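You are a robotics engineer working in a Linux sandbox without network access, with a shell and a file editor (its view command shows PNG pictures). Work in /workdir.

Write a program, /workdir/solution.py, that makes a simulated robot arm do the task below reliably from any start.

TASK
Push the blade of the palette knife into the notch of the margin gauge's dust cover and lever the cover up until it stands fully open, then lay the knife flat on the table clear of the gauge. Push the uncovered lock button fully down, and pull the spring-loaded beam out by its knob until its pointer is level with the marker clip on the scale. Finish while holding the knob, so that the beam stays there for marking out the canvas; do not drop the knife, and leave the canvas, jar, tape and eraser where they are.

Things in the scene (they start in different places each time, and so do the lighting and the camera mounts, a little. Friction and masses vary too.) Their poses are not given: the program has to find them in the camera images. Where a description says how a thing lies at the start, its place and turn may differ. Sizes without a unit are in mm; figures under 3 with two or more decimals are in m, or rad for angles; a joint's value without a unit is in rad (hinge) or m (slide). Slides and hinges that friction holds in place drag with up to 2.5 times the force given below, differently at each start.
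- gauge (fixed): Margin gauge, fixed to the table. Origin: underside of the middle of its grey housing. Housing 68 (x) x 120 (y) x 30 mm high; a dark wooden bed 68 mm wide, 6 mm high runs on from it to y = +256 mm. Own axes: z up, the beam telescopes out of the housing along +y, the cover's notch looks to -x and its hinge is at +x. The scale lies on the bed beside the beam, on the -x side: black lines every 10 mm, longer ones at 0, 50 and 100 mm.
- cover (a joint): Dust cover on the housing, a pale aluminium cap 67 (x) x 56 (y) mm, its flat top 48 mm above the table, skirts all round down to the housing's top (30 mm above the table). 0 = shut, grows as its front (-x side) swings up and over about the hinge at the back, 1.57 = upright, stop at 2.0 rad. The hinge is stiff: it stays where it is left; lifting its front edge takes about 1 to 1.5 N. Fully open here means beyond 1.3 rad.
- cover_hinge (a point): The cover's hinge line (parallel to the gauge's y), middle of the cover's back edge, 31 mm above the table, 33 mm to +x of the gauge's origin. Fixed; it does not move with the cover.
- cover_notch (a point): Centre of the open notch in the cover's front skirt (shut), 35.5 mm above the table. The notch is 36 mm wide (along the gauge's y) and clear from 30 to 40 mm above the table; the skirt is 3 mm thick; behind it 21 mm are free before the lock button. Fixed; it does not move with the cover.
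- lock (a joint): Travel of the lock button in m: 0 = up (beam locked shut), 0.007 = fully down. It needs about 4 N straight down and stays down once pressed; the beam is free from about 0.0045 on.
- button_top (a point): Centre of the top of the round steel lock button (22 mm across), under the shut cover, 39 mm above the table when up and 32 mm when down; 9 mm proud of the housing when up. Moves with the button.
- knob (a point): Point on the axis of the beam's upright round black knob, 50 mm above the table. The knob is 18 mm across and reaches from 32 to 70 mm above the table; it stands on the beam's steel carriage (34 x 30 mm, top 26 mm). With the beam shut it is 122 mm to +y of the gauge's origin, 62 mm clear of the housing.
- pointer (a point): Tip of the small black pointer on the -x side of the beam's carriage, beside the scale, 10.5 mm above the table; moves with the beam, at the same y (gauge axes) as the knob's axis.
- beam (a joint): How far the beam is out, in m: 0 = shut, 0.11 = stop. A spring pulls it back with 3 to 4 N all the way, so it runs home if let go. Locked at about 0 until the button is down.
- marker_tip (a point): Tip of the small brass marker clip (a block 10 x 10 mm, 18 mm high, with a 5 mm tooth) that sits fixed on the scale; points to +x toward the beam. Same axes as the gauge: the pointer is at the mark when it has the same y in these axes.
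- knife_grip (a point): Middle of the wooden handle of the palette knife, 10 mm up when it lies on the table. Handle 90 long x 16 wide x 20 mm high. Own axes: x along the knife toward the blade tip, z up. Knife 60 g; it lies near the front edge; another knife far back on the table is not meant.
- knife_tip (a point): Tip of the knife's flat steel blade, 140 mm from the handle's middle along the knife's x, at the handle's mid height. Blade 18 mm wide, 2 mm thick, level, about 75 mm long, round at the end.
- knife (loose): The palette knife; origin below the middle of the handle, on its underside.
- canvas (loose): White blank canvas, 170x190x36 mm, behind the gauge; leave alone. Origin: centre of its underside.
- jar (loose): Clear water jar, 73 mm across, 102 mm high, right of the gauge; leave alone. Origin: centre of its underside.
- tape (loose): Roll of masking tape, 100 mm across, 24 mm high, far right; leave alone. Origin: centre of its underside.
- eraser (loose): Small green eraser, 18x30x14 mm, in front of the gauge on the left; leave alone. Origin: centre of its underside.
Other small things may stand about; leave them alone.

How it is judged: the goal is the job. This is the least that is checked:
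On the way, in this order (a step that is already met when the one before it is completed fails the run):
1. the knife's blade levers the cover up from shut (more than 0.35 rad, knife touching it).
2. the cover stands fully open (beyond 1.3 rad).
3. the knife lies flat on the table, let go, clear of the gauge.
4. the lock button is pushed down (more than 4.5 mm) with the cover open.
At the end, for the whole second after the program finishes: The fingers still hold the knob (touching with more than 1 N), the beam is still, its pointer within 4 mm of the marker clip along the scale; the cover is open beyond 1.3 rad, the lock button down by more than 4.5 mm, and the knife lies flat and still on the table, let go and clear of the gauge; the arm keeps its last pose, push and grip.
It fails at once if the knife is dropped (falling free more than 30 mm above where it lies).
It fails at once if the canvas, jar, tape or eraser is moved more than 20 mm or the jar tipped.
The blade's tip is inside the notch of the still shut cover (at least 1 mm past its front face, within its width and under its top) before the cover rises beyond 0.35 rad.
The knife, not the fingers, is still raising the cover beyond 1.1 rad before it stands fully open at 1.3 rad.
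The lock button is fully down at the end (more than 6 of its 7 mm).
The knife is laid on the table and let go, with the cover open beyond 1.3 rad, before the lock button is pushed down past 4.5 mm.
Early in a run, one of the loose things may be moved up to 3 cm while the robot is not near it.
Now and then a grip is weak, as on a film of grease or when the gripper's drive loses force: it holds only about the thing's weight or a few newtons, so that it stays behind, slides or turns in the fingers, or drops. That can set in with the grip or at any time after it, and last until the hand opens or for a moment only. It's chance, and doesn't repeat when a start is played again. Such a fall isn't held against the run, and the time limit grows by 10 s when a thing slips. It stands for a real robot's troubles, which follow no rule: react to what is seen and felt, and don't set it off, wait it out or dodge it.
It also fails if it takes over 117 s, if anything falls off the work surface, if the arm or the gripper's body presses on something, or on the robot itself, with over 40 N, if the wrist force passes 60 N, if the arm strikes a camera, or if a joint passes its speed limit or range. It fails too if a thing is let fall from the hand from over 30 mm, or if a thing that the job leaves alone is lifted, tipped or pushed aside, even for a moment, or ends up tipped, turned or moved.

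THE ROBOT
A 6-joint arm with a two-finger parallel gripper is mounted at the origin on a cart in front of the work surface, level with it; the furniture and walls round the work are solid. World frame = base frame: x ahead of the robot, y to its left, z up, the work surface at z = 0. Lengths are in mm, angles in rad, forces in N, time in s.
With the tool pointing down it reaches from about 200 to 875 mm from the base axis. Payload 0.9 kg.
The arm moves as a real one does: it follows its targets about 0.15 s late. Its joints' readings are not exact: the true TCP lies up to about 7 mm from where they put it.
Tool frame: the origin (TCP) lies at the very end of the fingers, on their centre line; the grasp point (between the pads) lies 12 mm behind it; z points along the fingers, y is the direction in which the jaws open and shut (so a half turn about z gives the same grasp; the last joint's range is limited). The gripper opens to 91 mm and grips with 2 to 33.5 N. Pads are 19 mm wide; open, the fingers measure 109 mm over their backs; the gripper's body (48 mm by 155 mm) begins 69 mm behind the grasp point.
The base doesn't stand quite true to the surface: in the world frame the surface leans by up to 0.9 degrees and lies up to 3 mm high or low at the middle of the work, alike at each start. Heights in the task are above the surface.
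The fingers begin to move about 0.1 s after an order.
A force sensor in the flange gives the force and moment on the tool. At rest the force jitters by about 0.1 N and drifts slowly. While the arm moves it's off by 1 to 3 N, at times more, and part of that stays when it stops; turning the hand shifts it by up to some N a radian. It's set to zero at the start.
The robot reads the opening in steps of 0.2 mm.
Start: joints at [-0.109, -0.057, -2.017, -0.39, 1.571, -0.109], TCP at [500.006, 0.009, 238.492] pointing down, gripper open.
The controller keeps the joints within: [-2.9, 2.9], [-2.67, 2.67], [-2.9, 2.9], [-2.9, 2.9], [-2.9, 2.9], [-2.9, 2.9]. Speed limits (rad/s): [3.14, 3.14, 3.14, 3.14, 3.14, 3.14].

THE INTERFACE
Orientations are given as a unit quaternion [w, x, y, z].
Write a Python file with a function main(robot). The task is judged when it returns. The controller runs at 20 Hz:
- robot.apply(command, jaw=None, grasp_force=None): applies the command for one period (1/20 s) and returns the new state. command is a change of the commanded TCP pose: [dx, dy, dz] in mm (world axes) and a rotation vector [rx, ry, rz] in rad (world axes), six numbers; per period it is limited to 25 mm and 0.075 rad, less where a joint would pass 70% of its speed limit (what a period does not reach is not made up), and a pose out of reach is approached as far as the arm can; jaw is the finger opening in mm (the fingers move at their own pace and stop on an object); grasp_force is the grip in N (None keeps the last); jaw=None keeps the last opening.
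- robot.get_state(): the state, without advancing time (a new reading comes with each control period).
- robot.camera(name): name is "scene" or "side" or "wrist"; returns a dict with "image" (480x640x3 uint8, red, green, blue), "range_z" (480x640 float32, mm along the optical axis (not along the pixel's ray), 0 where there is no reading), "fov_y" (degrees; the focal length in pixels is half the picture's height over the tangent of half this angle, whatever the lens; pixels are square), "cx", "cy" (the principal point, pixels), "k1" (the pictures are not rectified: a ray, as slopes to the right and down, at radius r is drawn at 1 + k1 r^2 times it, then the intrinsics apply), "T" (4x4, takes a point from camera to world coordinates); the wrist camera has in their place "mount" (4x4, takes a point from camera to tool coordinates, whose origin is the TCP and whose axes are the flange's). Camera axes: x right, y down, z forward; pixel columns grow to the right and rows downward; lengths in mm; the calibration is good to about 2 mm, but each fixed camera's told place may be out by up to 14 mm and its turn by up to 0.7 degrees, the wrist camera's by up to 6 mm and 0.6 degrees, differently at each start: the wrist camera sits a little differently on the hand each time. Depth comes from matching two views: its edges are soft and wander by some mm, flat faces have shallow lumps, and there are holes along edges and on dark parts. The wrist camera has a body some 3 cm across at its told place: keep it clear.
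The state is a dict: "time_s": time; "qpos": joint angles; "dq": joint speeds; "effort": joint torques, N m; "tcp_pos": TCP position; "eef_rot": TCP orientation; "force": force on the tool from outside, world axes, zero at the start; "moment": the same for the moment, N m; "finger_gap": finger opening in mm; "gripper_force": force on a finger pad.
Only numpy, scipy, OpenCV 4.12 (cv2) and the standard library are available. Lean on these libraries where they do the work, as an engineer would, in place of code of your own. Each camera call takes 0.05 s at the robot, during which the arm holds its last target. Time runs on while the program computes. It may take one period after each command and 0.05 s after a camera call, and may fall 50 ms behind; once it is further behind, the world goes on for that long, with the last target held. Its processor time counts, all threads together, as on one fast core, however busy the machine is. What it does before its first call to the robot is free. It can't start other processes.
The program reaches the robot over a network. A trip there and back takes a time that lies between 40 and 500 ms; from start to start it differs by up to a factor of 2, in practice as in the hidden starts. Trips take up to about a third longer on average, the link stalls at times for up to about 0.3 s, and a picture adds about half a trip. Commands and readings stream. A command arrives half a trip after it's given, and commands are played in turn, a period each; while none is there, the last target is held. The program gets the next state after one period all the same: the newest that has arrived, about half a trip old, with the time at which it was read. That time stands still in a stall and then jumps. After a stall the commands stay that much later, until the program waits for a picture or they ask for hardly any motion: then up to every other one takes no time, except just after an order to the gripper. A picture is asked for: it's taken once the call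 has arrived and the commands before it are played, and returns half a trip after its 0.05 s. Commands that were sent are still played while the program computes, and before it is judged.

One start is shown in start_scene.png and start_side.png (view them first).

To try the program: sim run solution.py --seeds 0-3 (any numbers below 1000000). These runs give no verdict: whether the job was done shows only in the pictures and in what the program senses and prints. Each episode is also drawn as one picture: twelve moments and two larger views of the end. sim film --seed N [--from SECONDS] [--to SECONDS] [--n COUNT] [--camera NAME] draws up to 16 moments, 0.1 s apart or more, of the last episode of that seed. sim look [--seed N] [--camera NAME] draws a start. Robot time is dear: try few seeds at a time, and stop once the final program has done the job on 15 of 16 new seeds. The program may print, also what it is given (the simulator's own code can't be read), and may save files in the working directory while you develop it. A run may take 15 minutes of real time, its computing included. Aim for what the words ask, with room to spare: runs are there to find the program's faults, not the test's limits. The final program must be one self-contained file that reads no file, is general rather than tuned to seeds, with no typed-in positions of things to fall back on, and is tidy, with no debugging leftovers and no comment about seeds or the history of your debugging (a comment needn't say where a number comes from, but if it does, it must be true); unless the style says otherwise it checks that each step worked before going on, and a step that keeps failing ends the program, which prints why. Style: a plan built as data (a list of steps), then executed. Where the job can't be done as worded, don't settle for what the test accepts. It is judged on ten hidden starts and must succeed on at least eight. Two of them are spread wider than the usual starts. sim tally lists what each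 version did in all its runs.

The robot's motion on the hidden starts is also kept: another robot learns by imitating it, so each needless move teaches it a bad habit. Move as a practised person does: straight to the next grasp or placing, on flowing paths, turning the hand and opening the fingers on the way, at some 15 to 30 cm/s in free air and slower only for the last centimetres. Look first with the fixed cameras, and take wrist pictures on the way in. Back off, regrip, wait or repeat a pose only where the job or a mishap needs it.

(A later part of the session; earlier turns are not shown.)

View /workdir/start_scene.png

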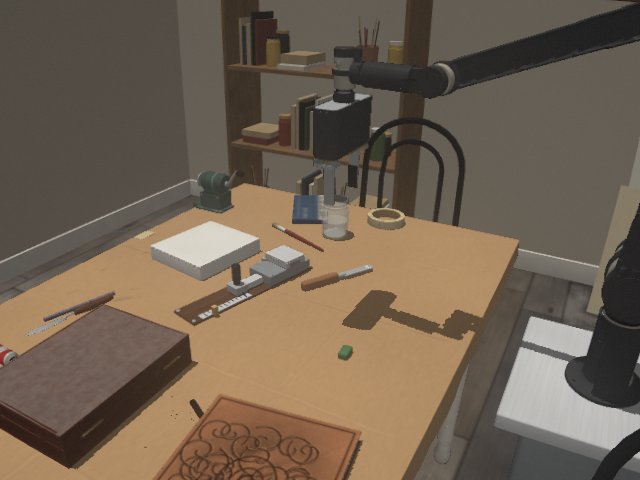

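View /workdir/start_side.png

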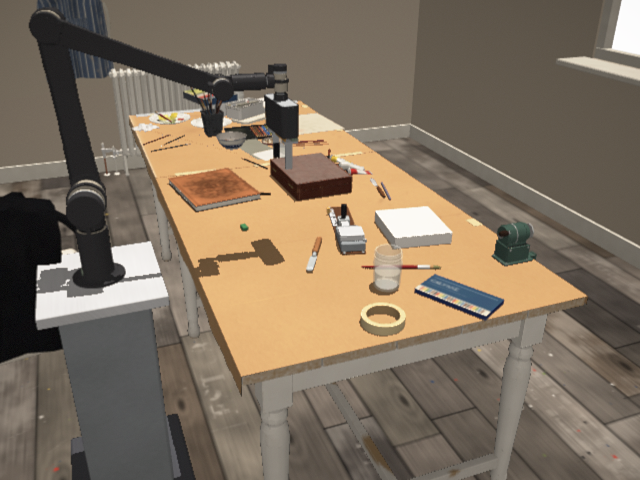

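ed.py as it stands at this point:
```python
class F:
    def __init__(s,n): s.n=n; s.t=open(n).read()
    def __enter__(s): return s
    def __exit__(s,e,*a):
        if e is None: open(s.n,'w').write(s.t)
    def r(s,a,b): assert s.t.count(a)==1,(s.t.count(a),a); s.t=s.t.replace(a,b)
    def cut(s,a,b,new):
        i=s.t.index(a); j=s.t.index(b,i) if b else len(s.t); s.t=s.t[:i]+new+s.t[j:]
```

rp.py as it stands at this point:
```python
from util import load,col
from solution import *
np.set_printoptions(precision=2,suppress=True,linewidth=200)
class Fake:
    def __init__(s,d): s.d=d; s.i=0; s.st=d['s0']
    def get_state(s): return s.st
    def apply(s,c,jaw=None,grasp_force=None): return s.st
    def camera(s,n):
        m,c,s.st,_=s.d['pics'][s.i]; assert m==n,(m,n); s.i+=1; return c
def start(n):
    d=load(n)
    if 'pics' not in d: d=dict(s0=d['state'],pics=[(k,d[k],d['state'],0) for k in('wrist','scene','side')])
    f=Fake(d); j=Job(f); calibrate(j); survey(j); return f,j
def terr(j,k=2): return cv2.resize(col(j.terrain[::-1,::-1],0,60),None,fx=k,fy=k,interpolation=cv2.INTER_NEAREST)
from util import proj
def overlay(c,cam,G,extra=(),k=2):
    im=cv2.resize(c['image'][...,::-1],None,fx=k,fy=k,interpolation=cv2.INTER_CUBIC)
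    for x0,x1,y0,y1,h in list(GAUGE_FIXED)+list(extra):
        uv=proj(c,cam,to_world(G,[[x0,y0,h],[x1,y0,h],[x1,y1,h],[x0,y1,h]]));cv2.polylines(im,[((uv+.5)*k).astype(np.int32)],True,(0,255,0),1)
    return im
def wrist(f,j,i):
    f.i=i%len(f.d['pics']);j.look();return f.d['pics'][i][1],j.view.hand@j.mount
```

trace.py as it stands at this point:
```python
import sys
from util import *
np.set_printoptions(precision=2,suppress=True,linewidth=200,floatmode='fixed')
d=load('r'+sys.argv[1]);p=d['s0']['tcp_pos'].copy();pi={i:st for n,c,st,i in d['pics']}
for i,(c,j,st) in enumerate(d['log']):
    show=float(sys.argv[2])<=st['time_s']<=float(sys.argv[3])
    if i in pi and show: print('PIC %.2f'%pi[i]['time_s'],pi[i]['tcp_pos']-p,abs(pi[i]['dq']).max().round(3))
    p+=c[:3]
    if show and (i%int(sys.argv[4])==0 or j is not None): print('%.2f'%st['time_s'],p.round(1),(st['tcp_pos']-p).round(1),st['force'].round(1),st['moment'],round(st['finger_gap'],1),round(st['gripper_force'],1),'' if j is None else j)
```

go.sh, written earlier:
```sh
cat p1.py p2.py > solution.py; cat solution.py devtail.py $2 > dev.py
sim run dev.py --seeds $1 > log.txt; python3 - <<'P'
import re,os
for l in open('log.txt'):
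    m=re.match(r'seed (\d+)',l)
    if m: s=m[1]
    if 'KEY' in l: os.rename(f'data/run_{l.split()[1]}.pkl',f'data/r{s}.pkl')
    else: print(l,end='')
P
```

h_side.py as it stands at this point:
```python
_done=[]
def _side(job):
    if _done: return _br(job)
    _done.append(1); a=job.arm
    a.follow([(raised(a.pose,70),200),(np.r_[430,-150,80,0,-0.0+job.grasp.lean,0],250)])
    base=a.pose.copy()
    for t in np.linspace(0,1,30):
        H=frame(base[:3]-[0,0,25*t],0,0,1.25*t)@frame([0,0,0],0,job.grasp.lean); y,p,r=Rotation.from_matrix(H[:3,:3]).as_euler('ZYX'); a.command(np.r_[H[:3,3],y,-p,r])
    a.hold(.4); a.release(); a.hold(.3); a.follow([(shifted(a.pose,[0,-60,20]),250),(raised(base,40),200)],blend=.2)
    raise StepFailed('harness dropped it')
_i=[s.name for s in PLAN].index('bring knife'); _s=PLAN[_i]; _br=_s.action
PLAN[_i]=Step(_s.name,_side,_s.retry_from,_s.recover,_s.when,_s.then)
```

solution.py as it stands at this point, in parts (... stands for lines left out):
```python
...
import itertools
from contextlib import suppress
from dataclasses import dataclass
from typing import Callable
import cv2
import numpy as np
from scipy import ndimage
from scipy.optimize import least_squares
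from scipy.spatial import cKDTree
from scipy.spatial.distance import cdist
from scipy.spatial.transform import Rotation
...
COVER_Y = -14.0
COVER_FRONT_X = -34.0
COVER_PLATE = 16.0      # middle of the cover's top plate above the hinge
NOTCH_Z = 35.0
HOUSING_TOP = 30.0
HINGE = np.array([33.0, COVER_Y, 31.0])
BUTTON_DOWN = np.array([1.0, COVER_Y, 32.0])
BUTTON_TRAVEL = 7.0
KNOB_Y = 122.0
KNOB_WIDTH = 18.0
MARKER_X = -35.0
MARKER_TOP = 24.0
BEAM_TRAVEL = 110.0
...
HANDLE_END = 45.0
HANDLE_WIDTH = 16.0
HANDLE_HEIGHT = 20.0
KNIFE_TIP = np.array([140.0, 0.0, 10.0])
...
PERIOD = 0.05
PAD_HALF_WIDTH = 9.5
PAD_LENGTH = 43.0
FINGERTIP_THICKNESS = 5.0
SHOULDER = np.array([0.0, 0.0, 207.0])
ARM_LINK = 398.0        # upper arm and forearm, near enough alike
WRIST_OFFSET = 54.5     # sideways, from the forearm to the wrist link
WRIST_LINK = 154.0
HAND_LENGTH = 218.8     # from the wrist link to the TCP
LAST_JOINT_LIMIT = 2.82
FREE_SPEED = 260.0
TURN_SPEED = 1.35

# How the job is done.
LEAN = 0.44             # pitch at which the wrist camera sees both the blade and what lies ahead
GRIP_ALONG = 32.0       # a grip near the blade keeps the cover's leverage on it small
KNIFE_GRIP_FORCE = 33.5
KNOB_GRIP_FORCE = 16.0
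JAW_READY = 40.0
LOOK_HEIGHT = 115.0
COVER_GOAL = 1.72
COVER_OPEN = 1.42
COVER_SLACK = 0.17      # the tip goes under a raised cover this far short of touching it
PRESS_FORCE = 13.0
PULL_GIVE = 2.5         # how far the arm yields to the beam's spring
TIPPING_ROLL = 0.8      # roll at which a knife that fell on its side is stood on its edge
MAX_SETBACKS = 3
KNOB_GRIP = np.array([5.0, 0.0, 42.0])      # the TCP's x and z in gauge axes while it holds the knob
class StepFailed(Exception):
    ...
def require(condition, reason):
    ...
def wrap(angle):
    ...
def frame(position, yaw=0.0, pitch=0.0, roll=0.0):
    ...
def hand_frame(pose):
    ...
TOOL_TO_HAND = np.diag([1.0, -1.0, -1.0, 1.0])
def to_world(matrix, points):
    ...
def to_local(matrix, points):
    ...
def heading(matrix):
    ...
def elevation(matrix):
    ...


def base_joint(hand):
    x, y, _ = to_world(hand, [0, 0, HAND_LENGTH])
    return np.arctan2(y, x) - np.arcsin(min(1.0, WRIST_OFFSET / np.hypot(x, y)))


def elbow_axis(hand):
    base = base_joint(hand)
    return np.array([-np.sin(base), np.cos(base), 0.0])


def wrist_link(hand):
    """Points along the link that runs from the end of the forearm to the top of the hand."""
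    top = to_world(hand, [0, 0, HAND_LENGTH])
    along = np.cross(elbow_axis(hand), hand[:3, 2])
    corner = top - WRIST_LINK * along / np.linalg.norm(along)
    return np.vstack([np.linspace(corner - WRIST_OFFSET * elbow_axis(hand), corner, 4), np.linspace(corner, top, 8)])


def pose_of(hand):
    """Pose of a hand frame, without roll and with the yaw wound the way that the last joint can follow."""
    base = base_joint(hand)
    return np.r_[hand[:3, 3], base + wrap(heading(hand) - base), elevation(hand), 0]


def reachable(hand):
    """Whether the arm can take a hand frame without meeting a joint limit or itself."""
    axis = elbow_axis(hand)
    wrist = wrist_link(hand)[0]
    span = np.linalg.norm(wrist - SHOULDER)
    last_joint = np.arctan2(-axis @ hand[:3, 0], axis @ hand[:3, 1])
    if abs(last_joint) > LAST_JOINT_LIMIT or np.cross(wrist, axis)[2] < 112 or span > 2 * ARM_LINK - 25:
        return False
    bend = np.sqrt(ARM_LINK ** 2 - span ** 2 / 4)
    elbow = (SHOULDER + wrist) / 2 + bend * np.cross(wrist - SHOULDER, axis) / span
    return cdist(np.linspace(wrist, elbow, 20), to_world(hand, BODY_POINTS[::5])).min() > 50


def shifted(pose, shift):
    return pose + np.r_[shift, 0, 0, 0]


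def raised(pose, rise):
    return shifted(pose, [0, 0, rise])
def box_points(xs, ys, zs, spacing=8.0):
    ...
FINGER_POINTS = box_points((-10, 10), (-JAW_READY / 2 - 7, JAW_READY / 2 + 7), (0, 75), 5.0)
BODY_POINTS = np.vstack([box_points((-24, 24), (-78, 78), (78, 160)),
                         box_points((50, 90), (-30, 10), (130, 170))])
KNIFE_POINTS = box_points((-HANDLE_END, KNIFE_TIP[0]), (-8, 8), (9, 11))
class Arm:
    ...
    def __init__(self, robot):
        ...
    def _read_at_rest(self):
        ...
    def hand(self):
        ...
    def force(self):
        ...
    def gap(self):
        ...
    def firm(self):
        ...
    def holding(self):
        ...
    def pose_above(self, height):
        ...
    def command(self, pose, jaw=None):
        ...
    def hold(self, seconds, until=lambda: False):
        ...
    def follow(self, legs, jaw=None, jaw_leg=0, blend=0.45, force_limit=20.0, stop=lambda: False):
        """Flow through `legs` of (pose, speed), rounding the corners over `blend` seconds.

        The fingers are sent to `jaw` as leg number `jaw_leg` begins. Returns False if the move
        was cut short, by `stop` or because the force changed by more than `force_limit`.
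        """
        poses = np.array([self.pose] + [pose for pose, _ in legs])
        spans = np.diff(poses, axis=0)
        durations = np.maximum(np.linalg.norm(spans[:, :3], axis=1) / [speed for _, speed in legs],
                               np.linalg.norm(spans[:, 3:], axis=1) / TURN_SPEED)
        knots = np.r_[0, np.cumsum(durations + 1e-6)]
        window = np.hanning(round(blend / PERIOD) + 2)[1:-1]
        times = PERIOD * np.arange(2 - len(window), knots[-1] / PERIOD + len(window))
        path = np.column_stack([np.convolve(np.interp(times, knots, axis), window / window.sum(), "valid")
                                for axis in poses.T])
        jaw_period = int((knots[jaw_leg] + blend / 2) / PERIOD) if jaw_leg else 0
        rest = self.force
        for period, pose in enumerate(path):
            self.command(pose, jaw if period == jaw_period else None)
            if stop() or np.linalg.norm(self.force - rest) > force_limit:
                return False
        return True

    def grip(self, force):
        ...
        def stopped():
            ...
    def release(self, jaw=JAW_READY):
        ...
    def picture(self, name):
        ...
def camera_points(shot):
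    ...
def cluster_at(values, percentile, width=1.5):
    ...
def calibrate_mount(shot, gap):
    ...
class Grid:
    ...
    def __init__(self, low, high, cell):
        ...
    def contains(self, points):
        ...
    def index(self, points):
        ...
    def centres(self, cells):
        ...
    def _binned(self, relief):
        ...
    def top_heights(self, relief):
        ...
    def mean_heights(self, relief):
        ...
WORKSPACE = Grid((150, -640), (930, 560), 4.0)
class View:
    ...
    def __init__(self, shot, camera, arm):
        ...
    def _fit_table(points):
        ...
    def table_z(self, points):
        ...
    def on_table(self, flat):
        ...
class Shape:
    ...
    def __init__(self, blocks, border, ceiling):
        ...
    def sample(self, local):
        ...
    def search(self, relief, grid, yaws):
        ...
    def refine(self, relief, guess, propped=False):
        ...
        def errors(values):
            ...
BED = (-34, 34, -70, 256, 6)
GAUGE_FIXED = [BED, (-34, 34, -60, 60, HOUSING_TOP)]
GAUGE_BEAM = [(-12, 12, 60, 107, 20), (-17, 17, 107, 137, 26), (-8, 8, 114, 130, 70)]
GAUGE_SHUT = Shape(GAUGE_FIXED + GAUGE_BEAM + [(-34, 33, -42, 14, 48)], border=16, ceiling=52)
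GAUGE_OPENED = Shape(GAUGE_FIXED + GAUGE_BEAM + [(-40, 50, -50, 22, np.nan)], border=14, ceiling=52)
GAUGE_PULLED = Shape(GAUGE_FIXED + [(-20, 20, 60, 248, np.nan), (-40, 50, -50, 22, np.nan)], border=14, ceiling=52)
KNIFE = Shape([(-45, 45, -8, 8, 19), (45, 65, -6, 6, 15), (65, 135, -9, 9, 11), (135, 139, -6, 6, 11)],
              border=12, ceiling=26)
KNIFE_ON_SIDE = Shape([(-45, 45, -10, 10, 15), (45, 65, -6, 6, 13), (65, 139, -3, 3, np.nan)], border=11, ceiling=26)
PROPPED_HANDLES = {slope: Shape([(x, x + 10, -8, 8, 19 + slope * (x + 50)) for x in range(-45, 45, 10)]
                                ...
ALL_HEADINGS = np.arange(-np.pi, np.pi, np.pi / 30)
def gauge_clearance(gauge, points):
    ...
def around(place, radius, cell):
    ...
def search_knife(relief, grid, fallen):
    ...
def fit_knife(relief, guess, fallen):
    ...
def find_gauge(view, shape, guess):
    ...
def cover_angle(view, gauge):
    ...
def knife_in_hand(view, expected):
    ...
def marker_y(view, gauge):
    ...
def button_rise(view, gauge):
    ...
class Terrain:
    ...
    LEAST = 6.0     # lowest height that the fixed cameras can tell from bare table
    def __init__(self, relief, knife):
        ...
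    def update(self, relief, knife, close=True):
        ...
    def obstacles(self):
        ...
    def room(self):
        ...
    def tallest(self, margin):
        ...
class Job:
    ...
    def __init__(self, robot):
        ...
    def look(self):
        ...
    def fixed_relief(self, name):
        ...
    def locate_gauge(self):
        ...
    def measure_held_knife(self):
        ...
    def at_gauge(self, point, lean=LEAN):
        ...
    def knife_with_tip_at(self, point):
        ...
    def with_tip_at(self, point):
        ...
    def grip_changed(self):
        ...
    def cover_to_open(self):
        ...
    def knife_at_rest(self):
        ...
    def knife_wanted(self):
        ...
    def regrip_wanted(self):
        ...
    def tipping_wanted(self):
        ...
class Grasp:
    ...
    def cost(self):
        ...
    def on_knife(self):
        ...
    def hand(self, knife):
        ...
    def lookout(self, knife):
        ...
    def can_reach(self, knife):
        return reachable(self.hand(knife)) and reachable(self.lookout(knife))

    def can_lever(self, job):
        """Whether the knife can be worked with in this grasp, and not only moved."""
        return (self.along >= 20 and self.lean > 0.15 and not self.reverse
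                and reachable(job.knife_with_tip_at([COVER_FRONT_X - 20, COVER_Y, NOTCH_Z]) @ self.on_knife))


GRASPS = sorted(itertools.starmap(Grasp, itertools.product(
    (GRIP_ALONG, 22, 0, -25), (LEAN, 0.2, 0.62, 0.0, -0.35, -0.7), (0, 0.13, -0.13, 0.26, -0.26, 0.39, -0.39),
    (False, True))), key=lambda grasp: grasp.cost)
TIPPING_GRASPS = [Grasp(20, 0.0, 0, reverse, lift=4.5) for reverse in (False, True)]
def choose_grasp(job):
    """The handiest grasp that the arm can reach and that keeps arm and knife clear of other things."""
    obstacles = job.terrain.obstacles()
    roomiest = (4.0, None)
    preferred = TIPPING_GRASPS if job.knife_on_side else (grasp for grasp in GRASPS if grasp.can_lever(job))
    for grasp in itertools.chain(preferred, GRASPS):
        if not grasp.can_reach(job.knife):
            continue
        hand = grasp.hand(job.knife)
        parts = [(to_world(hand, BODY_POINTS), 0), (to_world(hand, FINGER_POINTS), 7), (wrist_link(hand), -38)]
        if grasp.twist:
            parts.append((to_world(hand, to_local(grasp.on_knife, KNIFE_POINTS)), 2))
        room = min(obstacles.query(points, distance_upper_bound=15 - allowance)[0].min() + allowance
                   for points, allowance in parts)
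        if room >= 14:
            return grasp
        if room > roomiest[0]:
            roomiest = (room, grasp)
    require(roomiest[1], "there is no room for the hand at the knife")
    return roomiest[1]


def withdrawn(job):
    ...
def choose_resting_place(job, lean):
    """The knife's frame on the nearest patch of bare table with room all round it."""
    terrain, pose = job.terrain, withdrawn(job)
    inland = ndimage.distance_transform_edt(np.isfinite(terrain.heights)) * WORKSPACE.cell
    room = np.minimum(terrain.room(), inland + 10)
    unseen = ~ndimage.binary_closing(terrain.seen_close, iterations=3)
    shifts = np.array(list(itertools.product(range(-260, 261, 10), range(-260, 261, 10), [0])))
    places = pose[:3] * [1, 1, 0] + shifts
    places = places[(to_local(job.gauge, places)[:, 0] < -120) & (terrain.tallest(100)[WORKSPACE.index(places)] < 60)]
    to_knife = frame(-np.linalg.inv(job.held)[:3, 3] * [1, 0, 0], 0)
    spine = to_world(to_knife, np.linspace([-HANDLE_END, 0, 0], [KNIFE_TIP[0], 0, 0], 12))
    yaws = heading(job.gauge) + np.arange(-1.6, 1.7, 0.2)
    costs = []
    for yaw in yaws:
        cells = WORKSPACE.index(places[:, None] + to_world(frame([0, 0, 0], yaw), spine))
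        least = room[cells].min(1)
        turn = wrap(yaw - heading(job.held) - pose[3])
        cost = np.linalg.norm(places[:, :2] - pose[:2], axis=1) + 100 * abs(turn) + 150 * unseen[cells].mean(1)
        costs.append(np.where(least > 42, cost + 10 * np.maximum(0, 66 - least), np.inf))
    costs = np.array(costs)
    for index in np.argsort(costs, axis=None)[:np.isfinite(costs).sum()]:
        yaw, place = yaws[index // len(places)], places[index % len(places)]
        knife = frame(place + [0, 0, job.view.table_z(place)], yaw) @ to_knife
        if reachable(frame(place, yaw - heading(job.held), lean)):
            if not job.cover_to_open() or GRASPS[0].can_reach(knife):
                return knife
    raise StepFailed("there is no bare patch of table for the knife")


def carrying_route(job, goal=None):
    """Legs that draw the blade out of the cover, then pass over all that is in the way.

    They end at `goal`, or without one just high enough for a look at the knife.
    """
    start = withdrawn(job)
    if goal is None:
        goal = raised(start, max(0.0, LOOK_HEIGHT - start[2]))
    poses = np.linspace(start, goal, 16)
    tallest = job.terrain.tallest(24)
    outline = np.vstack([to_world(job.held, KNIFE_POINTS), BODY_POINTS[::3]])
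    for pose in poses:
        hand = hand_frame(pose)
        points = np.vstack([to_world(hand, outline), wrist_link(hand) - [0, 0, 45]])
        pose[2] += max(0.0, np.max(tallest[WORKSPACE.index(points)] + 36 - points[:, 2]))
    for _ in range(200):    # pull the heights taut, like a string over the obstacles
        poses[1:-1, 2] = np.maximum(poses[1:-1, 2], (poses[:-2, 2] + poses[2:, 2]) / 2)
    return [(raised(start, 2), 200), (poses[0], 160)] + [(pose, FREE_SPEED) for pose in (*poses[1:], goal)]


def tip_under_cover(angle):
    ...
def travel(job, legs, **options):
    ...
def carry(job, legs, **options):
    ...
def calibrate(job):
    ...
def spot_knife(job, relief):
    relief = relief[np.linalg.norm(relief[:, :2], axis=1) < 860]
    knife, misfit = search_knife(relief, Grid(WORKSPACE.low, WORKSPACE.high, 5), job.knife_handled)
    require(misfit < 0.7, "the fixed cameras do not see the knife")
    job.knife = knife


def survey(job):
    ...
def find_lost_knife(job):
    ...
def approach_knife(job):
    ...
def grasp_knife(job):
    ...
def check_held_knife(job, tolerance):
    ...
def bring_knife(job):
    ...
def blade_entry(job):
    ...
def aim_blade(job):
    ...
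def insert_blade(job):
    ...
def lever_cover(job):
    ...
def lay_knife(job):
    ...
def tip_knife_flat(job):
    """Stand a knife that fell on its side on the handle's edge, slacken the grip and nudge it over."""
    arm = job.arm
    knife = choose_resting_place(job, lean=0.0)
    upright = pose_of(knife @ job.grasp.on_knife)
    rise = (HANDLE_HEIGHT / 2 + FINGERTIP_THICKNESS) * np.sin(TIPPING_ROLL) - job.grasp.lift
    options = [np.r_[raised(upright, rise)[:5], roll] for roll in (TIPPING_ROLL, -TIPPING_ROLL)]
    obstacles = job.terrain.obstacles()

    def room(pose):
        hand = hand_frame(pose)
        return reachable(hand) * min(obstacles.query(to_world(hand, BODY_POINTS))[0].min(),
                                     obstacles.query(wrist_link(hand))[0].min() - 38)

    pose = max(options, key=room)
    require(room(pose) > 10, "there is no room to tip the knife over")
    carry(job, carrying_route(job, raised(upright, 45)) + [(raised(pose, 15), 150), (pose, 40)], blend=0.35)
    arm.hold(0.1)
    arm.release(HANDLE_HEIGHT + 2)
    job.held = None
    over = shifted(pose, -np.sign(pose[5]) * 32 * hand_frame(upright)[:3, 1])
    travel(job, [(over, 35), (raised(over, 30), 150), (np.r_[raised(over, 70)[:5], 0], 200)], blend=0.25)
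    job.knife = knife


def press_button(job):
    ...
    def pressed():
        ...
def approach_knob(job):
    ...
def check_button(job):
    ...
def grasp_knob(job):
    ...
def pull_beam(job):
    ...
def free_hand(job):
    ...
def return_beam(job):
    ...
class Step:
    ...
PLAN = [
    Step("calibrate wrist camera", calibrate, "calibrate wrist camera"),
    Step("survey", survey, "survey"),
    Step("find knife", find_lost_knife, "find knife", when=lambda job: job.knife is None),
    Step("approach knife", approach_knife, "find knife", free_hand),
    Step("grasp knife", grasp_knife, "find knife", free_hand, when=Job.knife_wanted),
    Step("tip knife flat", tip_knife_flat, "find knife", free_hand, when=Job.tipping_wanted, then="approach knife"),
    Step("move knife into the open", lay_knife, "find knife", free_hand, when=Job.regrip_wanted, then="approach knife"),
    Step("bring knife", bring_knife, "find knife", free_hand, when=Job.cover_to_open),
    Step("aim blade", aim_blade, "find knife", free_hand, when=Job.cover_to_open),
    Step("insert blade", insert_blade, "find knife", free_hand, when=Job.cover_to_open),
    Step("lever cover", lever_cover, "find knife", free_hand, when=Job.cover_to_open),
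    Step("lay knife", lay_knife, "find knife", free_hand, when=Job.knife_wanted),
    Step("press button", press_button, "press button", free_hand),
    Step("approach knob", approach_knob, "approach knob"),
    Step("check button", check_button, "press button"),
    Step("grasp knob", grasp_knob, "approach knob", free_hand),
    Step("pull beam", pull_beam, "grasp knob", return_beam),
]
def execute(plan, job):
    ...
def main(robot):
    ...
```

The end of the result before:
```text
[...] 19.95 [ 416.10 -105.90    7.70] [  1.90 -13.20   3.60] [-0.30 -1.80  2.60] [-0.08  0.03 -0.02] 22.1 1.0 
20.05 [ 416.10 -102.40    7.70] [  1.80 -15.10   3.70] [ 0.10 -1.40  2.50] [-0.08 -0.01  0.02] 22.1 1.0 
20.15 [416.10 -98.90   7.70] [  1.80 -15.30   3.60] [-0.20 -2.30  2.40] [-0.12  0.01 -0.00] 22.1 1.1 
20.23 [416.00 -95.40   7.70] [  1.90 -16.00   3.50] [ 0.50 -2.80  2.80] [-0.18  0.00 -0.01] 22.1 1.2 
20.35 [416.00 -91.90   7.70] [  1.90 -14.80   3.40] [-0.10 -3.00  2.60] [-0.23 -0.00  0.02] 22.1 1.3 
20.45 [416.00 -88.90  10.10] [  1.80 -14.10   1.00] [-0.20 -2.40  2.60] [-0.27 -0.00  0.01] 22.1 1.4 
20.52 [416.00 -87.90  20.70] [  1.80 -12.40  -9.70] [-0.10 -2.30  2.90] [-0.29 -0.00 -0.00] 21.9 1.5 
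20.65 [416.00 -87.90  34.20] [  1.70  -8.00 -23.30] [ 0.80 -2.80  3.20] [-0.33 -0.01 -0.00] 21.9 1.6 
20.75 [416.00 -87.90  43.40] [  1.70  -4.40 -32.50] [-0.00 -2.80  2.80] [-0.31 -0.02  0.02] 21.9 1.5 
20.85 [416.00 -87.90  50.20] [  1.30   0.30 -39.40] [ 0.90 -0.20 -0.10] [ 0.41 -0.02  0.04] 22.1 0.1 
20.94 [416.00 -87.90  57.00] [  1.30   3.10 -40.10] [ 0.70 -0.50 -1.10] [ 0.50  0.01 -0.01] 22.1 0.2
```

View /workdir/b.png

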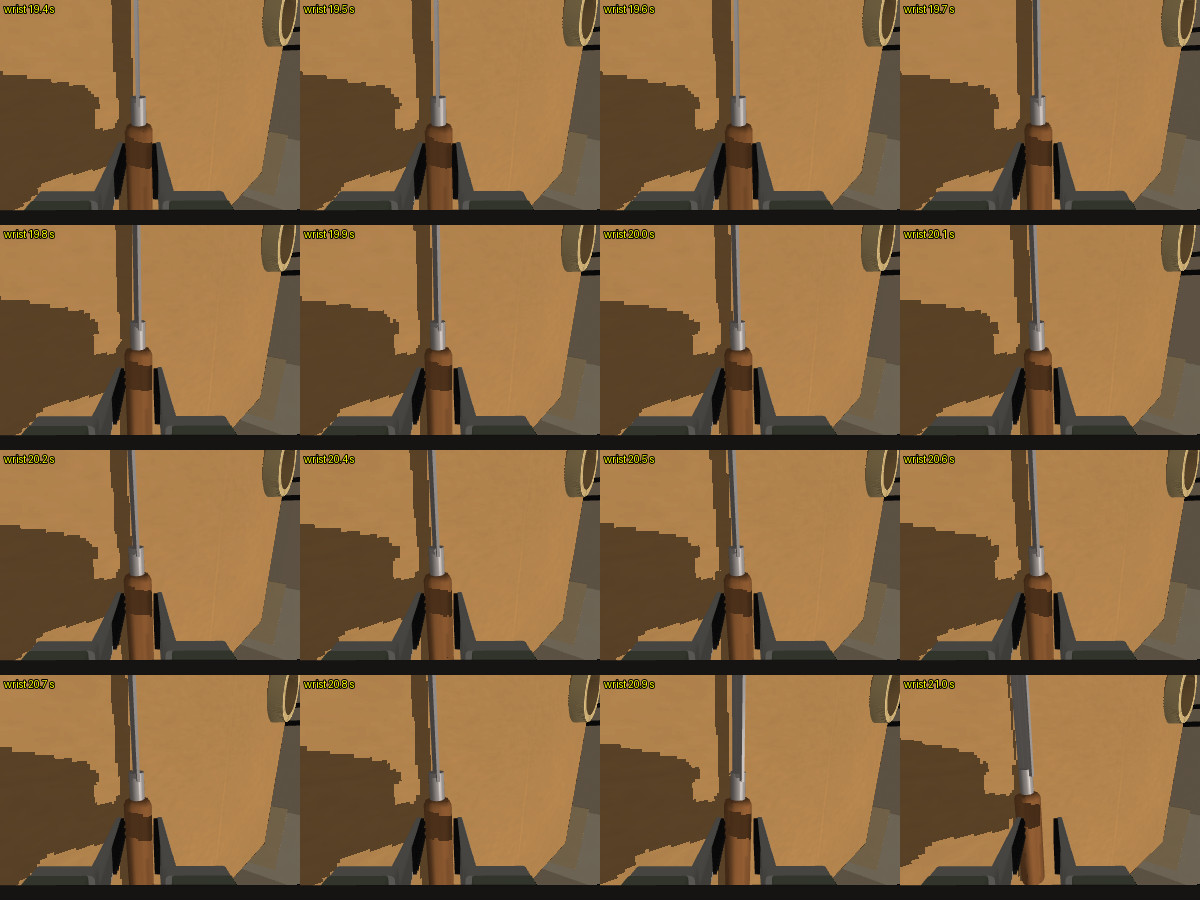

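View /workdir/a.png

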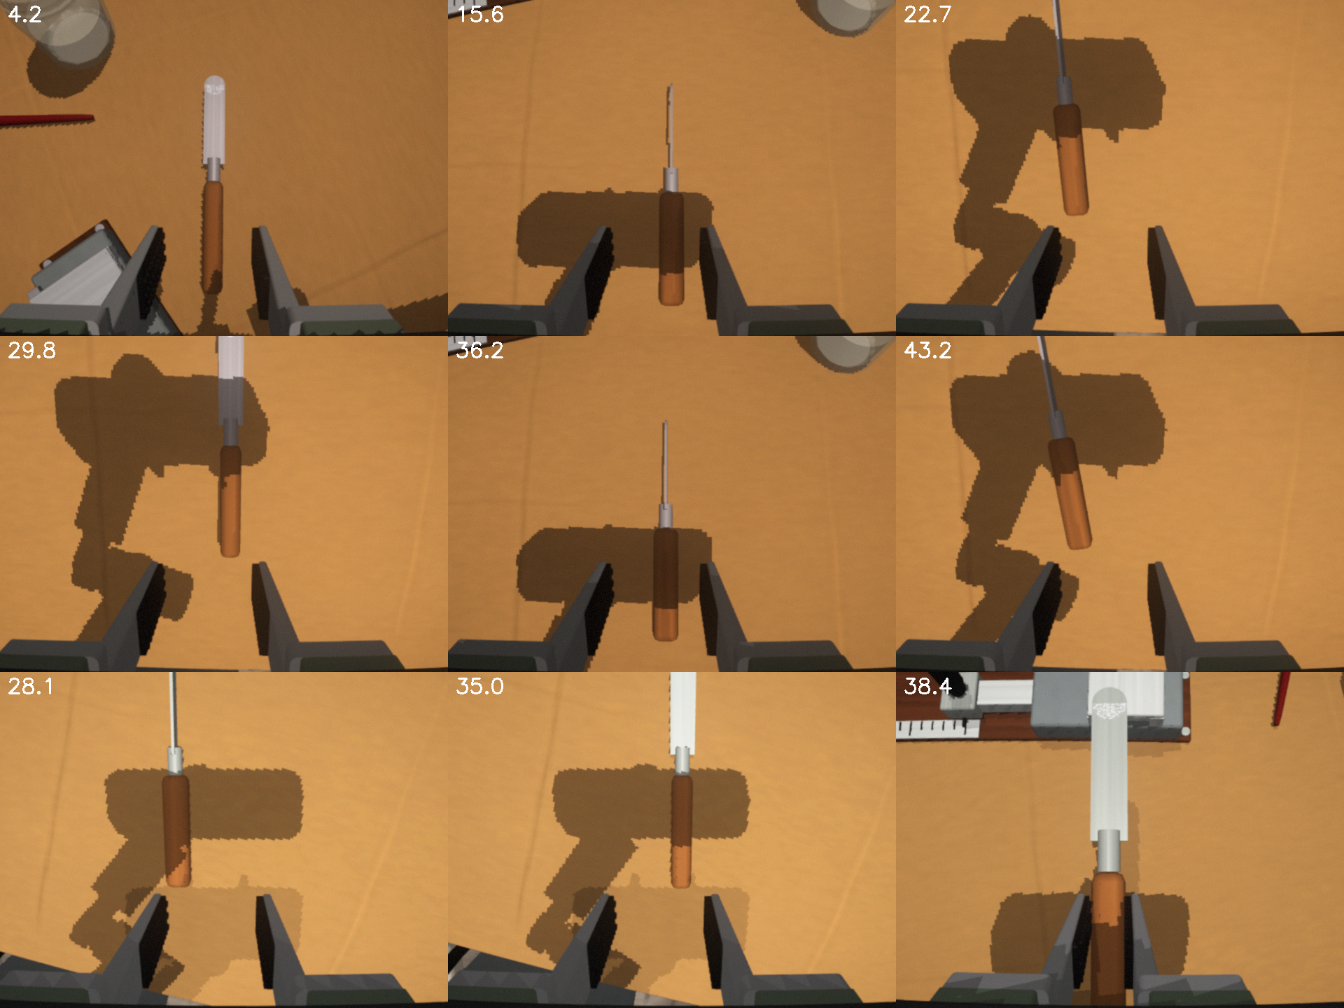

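```bash
cd /workdir; python3 - <<'E'
from ed import F
with F('p1.py') as f:
    f.cut("def elbow_axis","def pose_of",'''class Posture:
    """How the arm stands for a given hand frame."""

    def __init__(self, hand):
        self.hand = hand
        base = base_joint(hand)
        outward, axis = np.array([[np.cos(base), np.sin(base), 0], [-np.sin(base), np.cos(base), 0]])

        def in_plane(angle):
            return outward * np.cos(angle) + [0, 0, np.sin(angle)]

        link_angle = np.arctan2(-outward @ hand[:3, 2], hand[2, 2])
        self.top = to_world(hand, [0, 0, HAND_LENGTH])
        self.corner = self.top - WRIST_LINK * in_plane(link_angle)
        self.wrist = self.corner - WRIST_OFFSET * axis
        self.radius, height = self.wrist @ outward, self.wrist[2] - SHOULDER[2]
        self.span = np.hypot(self.radius, height)
        bearing, bend = np.arctan2(height, self.radius), np.arccos(min(1.0, self.span / (2 * ARM_LINK)))
        self.elbow = SHOULDER + ARM_LINK * in_plane(bearing + bend)
        x, y, z = axis @ hand[:3, :3]
        self.joints = np.array([base, np.pi / 2 - bearing - bend, -2 * bend, bearing - bend - link_angle,
                                np.arccos(z), np.arctan2(-x, y)])

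    def wrist_link(self):
        """Points along the link that runs from the end of the forearm to the top of the hand."""
        return np.vstack([np.linspace(self.wrist, self.corner, 4), np.linspace(self.corner, self.top, 8)])

    def possible(self):
        """Whether the arm keeps within its joint limits and clear of itself."""
        if abs(self.joints[5]) > LAST_JOINT_LIMIT or self.radius < 112 or self.span > 2 * ARM_LINK - 25:
            return False
        return cdist(np.linspace(self.wrist, self.elbow, 20), to_world(self.hand, BODY_POINTS[::5])).min() > 50


''')
    f.cut("def reachable","def shifted","")
    f.r("TURN_SPEED = 1.35\n","TURN_SPEED = 1.35\nJOINT_SPEED = 1.8\n")
    f.cut("        poses = np.array([self.pose] +","        window =",'''        poses, knots, leg_starts = [self.pose], [0.0], []
        for goal, speed in legs:
            leg_starts.append(knots[-1])
            length, turn = np.linalg.norm((goal - poses[-1]).reshape(2, 3), axis=1)
            duration = max(length / speed, turn / TURN_SPEED, 1e-6)
            pieces = np.linspace(poses[-1], goal, int(max(length / 30, turn / 0.2)) + 2)
            swings = np.abs(np.diff([Posture(hand_frame(pose)).joints for pose in pieces], axis=0)).max(axis=1)
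            knots.extend(knots[-1] + np.cumsum(np.maximum(duration / len(swings), swings / JOINT_SPEED)))
            poses.extend(pieces[1:])
''')
    f.r("for axis in poses.T]","for axis in np.transpose(poses)]")
    f.r("knots[jaw_leg]","leg_starts[jaw_leg]")
with F('p2.py') as f:
    f.t=f.t.replace("wrist_link(hand)","Posture(hand).wrist_link()")
    f.r("reachable(self.hand(knife)) and reachable(self.lookout(knife))","Posture(self.hand(knife)).possible() and Posture(self.lookout(knife)).possible()")
    f.r("reachable(job.knife_with_tip_at([COVER_FRONT_X - 20, COVER_Y, NOTCH_Z]) @ self.on_knife))","Posture(job.knife_with_tip_at([COVER_FRONT_X - 20, COVER_Y, NOTCH_Z]) @ self.on_knife).possible())")
    f.r("reachable(frame(place, yaw - heading(job.held), lean))","Posture(frame(place, yaw - heading(job.held), lean)).possible()")
    f.cut("        hand = hand_frame(pose)\n        return reachable","    pose = max(",'''        posture = Posture(hand_frame(pose))
        return posture.possible() * min(obstacles.query(to_world(posture.hand, BODY_POINTS))[0].min(),
                                        obstacles.query(posture.wrist_link())[0].min() - WRIST_RADIUS)

''')
    f.r(", (to_world(hand, FINGER_POINTS), 7), (Posture(hand).wrist_link(), -38)]",", (to_world(hand, FINGER_POINTS), 7),\n                 (Posture(hand).wrist_link(), -WRIST_RADIUS)]")
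    f.r("- [0, 0, 45]]","- [0, 0, WRIST_RADIUS]]")
    f.cut("    over = shifted(","    job.knife = knife\n\n\ndef press",'''    sideways = -np.sign(pose[5]) * hand_frame(upright)[:3, 1]
    nudge = [(raised(shifted(pose, across * sideways), up), speed)
             for across, up, speed in ((10, 0, 25), (16, 1.5, 25), (42, 1.5, 50), (60, 30, 150))]
    travel(job, nudge + [(raised(shifted(upright, 40 * sideways), 90), 200)],
           jaw=HANDLE_HEIGHT + 7, jaw_leg=1, blend=0.25)
''')
with F('p1.py') as f:
    f.r("WRIST_LINK = 154.0\n","WRIST_LINK = 154.0\nWRIST_RADIUS = 38.0\n")
E
cat p1.py p2.py > solution.py; python3 - <<'E'
from rp import *
import time
S=[st for c,j,st in load('r14')['log'][::5]];H=[Arm(Fake({'s0':st})).hand for st in S];t=time.process_time()
print(np.abs([Posture(h).joints-st['qpos'] for h,st in zip(H,S)]).max(0),(time.process_time()-t)/len(S))
E
bash go.sh 14 h_side.py
```

```text
[0.   0.03 0.   0.03 0.   0.  ] 4.581111801242159e-05
seed 14: ran (44.68 s, 2.89 s of it while the program computed)
  peaks (forces smoothed over 0.04 s; joint_speed as a share of its limit): {'wrist_N': 19.55, 'joint_speed': 0.54}
  printed:
    [0.0 calibrate wrist camera ] [0.3 survey ] [1.4 approach knife ] [4.1 grasp knife (32.0, 0.44, 0, False, 2.8)] bring knife: harness dropped it
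    [13.0 find knife ] [14.0 approach knife ] [15.5 grasp knife (32.0, 0.44, 0, False, 2.8)] [17.5 bring knife [32.   6.8] -0.440] bring knife: the knife slipped in the fingers
    [19.4 find knife ] [20.5 approach knife ] [22.3 grasp knife (32.0, 0.44, 0, False, 2.8)] [24.2 bring knife [32.3  6.2] -0.369] [25.8 aim blade ] [27.4 insert blade ] [28.2 lever cover cover 1.68 pitch -0.368] [30.6 lay knife ] [33.3 press button ] [36.8 approach knob ] [38.6 check button -0.04 cover 1.70] [38.6 grasp knob ] holding the beam with the pointer 0.1 mm from the marker
    [40.3 pull beam mark 190.3>193.3] 
seed 14 drawn, picture: /workdir/pics/film_40_14.png
1 run
```

```bash
cd /workdir; python3 trace.py 14 17.2 18.6 2; python3 trace.py 14 33.3 37.3 4; sed -i 's/    if _done: return _br(job)/    if _done: raise RuntimeError("FLAT")/' h_side.py; bash go.sh 13,1,6 h_side.py | grep -E 'seed.*ran|peaks|^ *\[|FLAT$|giving'
```

```text
17.25 [ 427.10 -100.00    3.00] [1.20 1.40 3.40] [ 0.00  0.60 -0.10] [-0.03  0.24 -0.01] 40.0 0.0 
17.35 [ 427.10 -100.00    3.00] [1.40 1.30 3.10] [ 0.00  0.70 -0.10] [-0.03  0.23 -0.00] 30.8 0.0 
17.45 [ 427.10 -100.00    3.00] [1.50 1.20 3.10] [0.70 0.30 0.20] [-0.04  0.24 -0.02] 16.6 0.1 
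17.54 [ 427.10 -100.00    3.10] [1.60 1.20 2.90] [-0.00  0.60  0.50] [-0.01  0.25 -0.01] 15.7 33.4 
17.65 [ 427.10 -100.00    5.70] [1.60 1.20 0.40] [-0.00  0.50  0.60] [-0.01  0.24 -0.01] 15.7 33.4 
17.73 [427.80 -99.90  13.80] [ 1.00  1.00 -7.80] [0.10 0.80 0.30] [-0.01  0.22 -0.00] 15.9 3.1 
17.84 [432.40 -99.10  27.60] [ -3.70   0.30 -21.70] [-0.10  0.30  0.40] [-0.03  0.23 -0.00] 15.9 2.2 
17.95 [444.30 -97.10  43.80] [-15.60  -1.70 -37.90] [-0.20  0.40  0.20] [-0.03  0.22 -0.01] 15.9 2.2 
18.05 [462.10 -94.20  60.30] [-33.20  -4.70 -53.00] [ 0.90 -0.10 -0.70] [-0.03  0.24  0.00] 15.9 2.2 
18.15 [481.70 -90.90  76.90] [-52.30  -8.00 -63.40] [ 0.70  0.40 -1.70] [-0.02  0.27  0.00] 15.9 2.2 
18.23 [500.00 -87.80  92.30] [-68.60 -10.60 -70.00] [-0.20  0.30 -1.30] [-0.04  0.30 -0.01] 14.9 1.6 
18.32 [507.40 -86.60  98.60] [-69.10 -10.60 -63.40] [-1.10 -0.60 -1.80] [-0.04  0.28 -0.02] 2.2 0.0 
18.44 [507.40 -86.60  98.60] [-52.30  -8.00 -45.00] [ 0.50 -1.00 -1.80] [-0.04  0.26 -0.01] 0.5 0.0 
18.55 [507.40 -86.60  98.60] [-32.30  -4.80 -27.20] [ 0.60  1.50 -2.30] [-0.04  0.24 -0.02] 0.5 0.0 
PIC 33.26 [1.82 1.07 3.01] 0.002
33.49 [ 471.90 -121.00    2.60] [1.60 1.10 1.30] [ 0.60  0.40 -1.00] [-0.07  0.19 -0.01] 40.0 0.0 
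33.70 [ 471.90 -121.00   28.80] [  1.60   1.10 -24.90] [ 0.50  0.10 -1.00] [-0.07  0.19 -0.02] 40.0 0.0 
33.90 [ 483.40 -117.30   62.20] [-10.60  -2.30 -57.80] [ 0.10 -0.70 -1.30] [-0.06  0.20  0.00] 40.0 0.0 0.0
34.09 [ 527.60 -103.10   66.40] [-54.70 -16.60 -42.00] [ 0.40  0.80 -0.30] [-0.05  0.21 -0.01] 40.0 0.0 
34.30 [577.10 -87.20  65.90] [-95.30 -30.20  -8.00] [-1.40  1.70 -1.20] [-0.07  0.21 -0.00] 35.9 0.0 
34.49 [626.60 -71.30  65.30] [-107.90  -35.00    2.50] [ 1.50 -0.70  1.60] [-0.05  0.15  0.01] 9.2 0.0 
34.70 [666.70 -58.80  58.70] [-97.10 -31.30   9.60] [-0.70 -0.40  0.30] [-0.02  0.10  0.01] 0.5 0.0 
34.90 [679.40 -55.70  41.60] [-60.30 -18.60  26.20] [-0.30  2.20  0.90] [-0.02  0.04  0.00] 0.5 0.0 
35.10 [680.60 -55.40  38.90] [-19.10  -4.20  24.30] [-0.60  1.30  0.10] [-0.00 -0.04  0.01] 0.5 0.0 
35.29 [680.10 -55.40  34.10] [-2.50  2.20 13.40] [ 0.40  1.20 -2.00] [-0.01 -0.02  0.00] 0.5 0.0 
35.49 [679.30 -55.30  27.80] [ 1.80  0.20 14.00] [-0.10 -0.00  0.20] [-0.00 -0.01  0.00] 0.5 0.0 
35.70 [678.70 -55.30  23.20] [ 3.50 -0.60 15.90] [1.20 0.10 1.00] [ 0.00  0.01 -0.01] 0.5 0.0 
35.88 [678.30 -55.30  22.40] [ 4.20 -0.50 12.90] [-5.90 -0.80  6.30] [-0.08  0.87  0.00] 0.5 3.2 
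36.09 [677.90 -55.20  21.50] [ 4.60 -0.60  9.00] [-3.50 -0.30  6.40] [-0.14  0.61 -0.02] 0.5 3.2 
36.29 [677.50 -55.20  20.70] [ 5.00 -0.70  9.20] [-5.40  0.40  9.40] [-0.09  1.05 -0.04] 0.5 4.6 
36.49 [677.10 -55.20  19.90] [ 5.50 -0.70 10.00] [-6.60  0.60 10.80] [-0.06  1.26 -0.03] 0.5 5.6 
36.70 [676.70 -55.10  19.10] [ 5.90 -0.70 10.80] [-7.40  0.60 12.80] [-0.05  1.46 -0.03] 0.5 6.5 
36.89 [676.60 -55.10  22.50] [ 6.00 -0.70  7.30] [-8.40  0.90 14.40] [-0.02  1.64 -0.04] 0.5 7.3 
37.09 [676.00 -54.30  51.50] [  6.60  -1.60 -21.70] [-9.30  0.90 16.20] [ 0.02  1.85 -0.05] 0.5 8.2 
37.24 [668.40 -43.30  76.60] [ 14.20 -12.50 -46.80] [-7.00  0.50 13.70] [-0.02  1.42 -0.03] 0.5 6.9 40.0
37.29 [663.20 -35.90  82.40] [ 19.20 -19.90 -52.40] [ 3.00 -1.10  4.10] [-0.26 -0.49 -0.01] 0.5 2.1 
seed 13: ran (43.1 s, 2.22 s of it while the program computed)
  peaks (forces smoothed over 0.04 s; joint_speed as a share of its limit): {'wrist_N': 9.59, 'joint_speed': 0.51}
    [0.0 calibrate wrist camera ] [0.3 survey ] [1.1 approach knife ] [3.4 grasp knife (32.0, 0.44, 0, False, 2.8)] bring knife: harness dropped it
    [11.8 find knife ] [12.7 approach knife ] [14.1 grasp knife (20, 0.0, 0, False, 4.5)] [15.9 tip knife flat ] [20.0 approach knife ] [21.2 grasp knife (20, 0.0, 0, False, 4.5)] [23.2 tip knife flat ] [27.3 approach knife ] [28.5 grasp knife (20, 0.0, 0, False, 4.5)] [30.3 tip knife flat ] [34.4 approach knife ] [35.6 grasp knife (20, 0.0, 0, False, 4.5)] [37.4 tip knife flat ] giving up: 'tip knife flat' does not help
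seed 1: ran (34.36 s, 2.03 s of it while the program computed)
  peaks (forces smoothed over 0.04 s; joint_speed as a share of its limit): {'wrist_N': 7.43, 'joint_speed': 0.57}
    [0.0 calibrate wrist camera ] [0.3 survey ] [1.5 approach knife ] [4.4 grasp knife (32.0, 0.44, 0, False, 2.8)] bring knife: harness dropped it
    [13.4 find knife ] [14.6 approach knife ] [16.0 grasp knife (20, 0.0, 0, False, 4.5)] [17.9 tip knife flat ] [22.0 approach knife ] [23.3 grasp knife (20, 0.0, 0, False, 4.5)] [25.2 tip knife flat ] [29.3 approach knife ] [30.6 grasp knife (32.0, 0.44, 0, False, 2.8)] Traceback (most recent call last):
    RuntimeError: FLAT
seed 6: ran (16.63 s, 1.43 s of it while the program computed)
  peaks (forces smoothed over 0.04 s; joint_speed as a share of its limit): {'wrist_N': 1.7, 'joint_speed': 0.51}
    [0.0 calibrate wrist camera ] [0.2 survey ] [1.3 approach knife ] [3.3 grasp knife (32.0, 0.44, 0, False, 2.8)] bring knife: harness dropped it
    [10.9 find knife ] [11.8 approach knife ] [13.2 grasp knife (32.0, 0.44, 0, False, 2.8)] Traceback (most recent call last):
    RuntimeError: FLAT
```

```bash
cd /workdir; sim film --seed 13 --from 17.9 --to 19.4 --n 16 --camera wrist; cp $(ls -t pics/part* | head -1) b.png; python3 -c "
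import cv2,numpy as np;a=cv2.imread('b.png');cv2.imwrite('b.png',cv2.resize(np.vstack([np.hstack([a[(i//4)*225+40:(i//4)*225+210,(i%4)*300+105:(i%4)*300+180] for i in range(k,k+8)]) for k in(0,8)]),None,fx=3,fy=3,interpolation=2))"; python3 trace.py 13 17.6 19.6 2
```

View /workdir/b.png

```text
picture: /workdir/pics/part_3_13.png
17.63 [ 412.80 -153.60    7.20] [1.70 1.10 4.80] [ 0.50  0.90 -1.60] [ 0.50  0.00 -0.08] 19.7 33.5 22.0
17.68 [ 412.80 -153.60    7.20] [1.70 1.20 3.90] [ 0.70  2.90 -1.40] [ 0.46 -0.01 -0.07] 19.7 34.7 
17.79 [ 412.80 -153.60    7.20] [1.80 1.20 3.90] [-1.00  2.70  1.80] [ 0.20  0.19 -0.26] 19.7 36.3 
17.89 [ 412.80 -153.50    7.20] [1.80 1.10 3.80] [-1.70  3.20  3.10] [ 0.08  0.26 -0.32] 19.7 37.1 
17.98 [ 412.70 -152.20    7.20] [ 1.90 -0.70  4.40] [-2.00  3.20  4.00] [-0.01  0.25 -0.31] 21.4 3.2 
18.07 [ 412.60 -149.80    7.20] [ 2.00 -3.20  4.60] [-2.30  3.40  5.10] [-0.13  0.29 -0.36] 21.9 3.5 
18.17 [ 412.50 -147.30    7.20] [ 2.10 -5.80  4.60] [-2.20  3.40  5.10] [-0.16  0.30 -0.37] 21.9 3.6 
18.27 [ 412.40 -144.80    7.20] [ 2.20 -8.30  4.60] [-2.30  3.50  5.60] [-0.21  0.31 -0.37] 21.9 3.9 
18.38 [ 412.30 -142.40    7.50] [  2.20 -10.50   4.30] [0.00 0.20 3.70] [-0.56 -0.02 -0.11] 21.9 3.0 27.0
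18.48 [ 412.20 -139.90    8.10] [  2.30 -11.70   3.70] [-0.10 -3.20  3.20] [-0.82  0.03 -0.17] 21.9 3.0 
18.59 [ 412.00 -136.90    8.60] [  2.60 -11.70   3.20] [ 0.10 -2.80  3.80] [-0.91 -0.04 -0.10] 21.9 3.2 
18.68 [ 411.80 -132.50    8.70] [  2.80 -13.80   3.10] [ 0.80 -3.40  4.00] [-0.97 -0.02 -0.11] 22.1 3.0 
18.79 [ 411.60 -127.50    8.70] [  3.20 -16.50   4.60] [ 0.60 -4.40  6.30] [-1.34 -0.05 -0.13] 26.3 3.4 
18.88 [ 411.30 -122.50    8.70] [  3.40 -18.70   4.70] [ 0.80 -2.70  4.80] [-1.05 -0.07 -0.09] 26.8 2.8 
18.98 [ 411.10 -117.50    8.70] [  3.40 -19.70   4.70] [ 0.60 -4.10  3.70] [-1.00 -0.08 -0.08] 26.8 2.7 
19.08 [ 410.90 -112.00   10.60] [  3.50 -20.40   2.70] [ 1.00 -3.30  4.80] [-0.99 -0.09 -0.08] 26.8 2.7 
19.19 [ 410.50 -105.00   19.30] [  3.60 -22.00  -6.10] [ 0.70 -2.10  4.80] [-0.96 -0.07 -0.08] 26.8 2.7 
19.29 [410.20 -97.80  31.60] [  3.80 -24.10 -18.50] [ 1.70 -2.30  5.70] [-0.92 -0.07 -0.08] 26.8 2.6 
19.39 [410.10 -96.00  42.30] [  3.30 -20.00 -29.20] [1.10 0.30 2.30] [-0.43 -0.11 -0.04] 27.0 1.6 
19.48 [410.30 -99.00  51.50] [  1.80  -8.30 -37.70] [ 0.30  2.70 -1.10] [ 0.49  0.01 -0.08] 27.0 0.0 
19.58 [ 410.40 -102.30   60.60] [  1.10   2.70 -37.80] [-0.20  2.30 -1.20] [ 0.43 -0.00 -0.08] 27.0 0.0
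```

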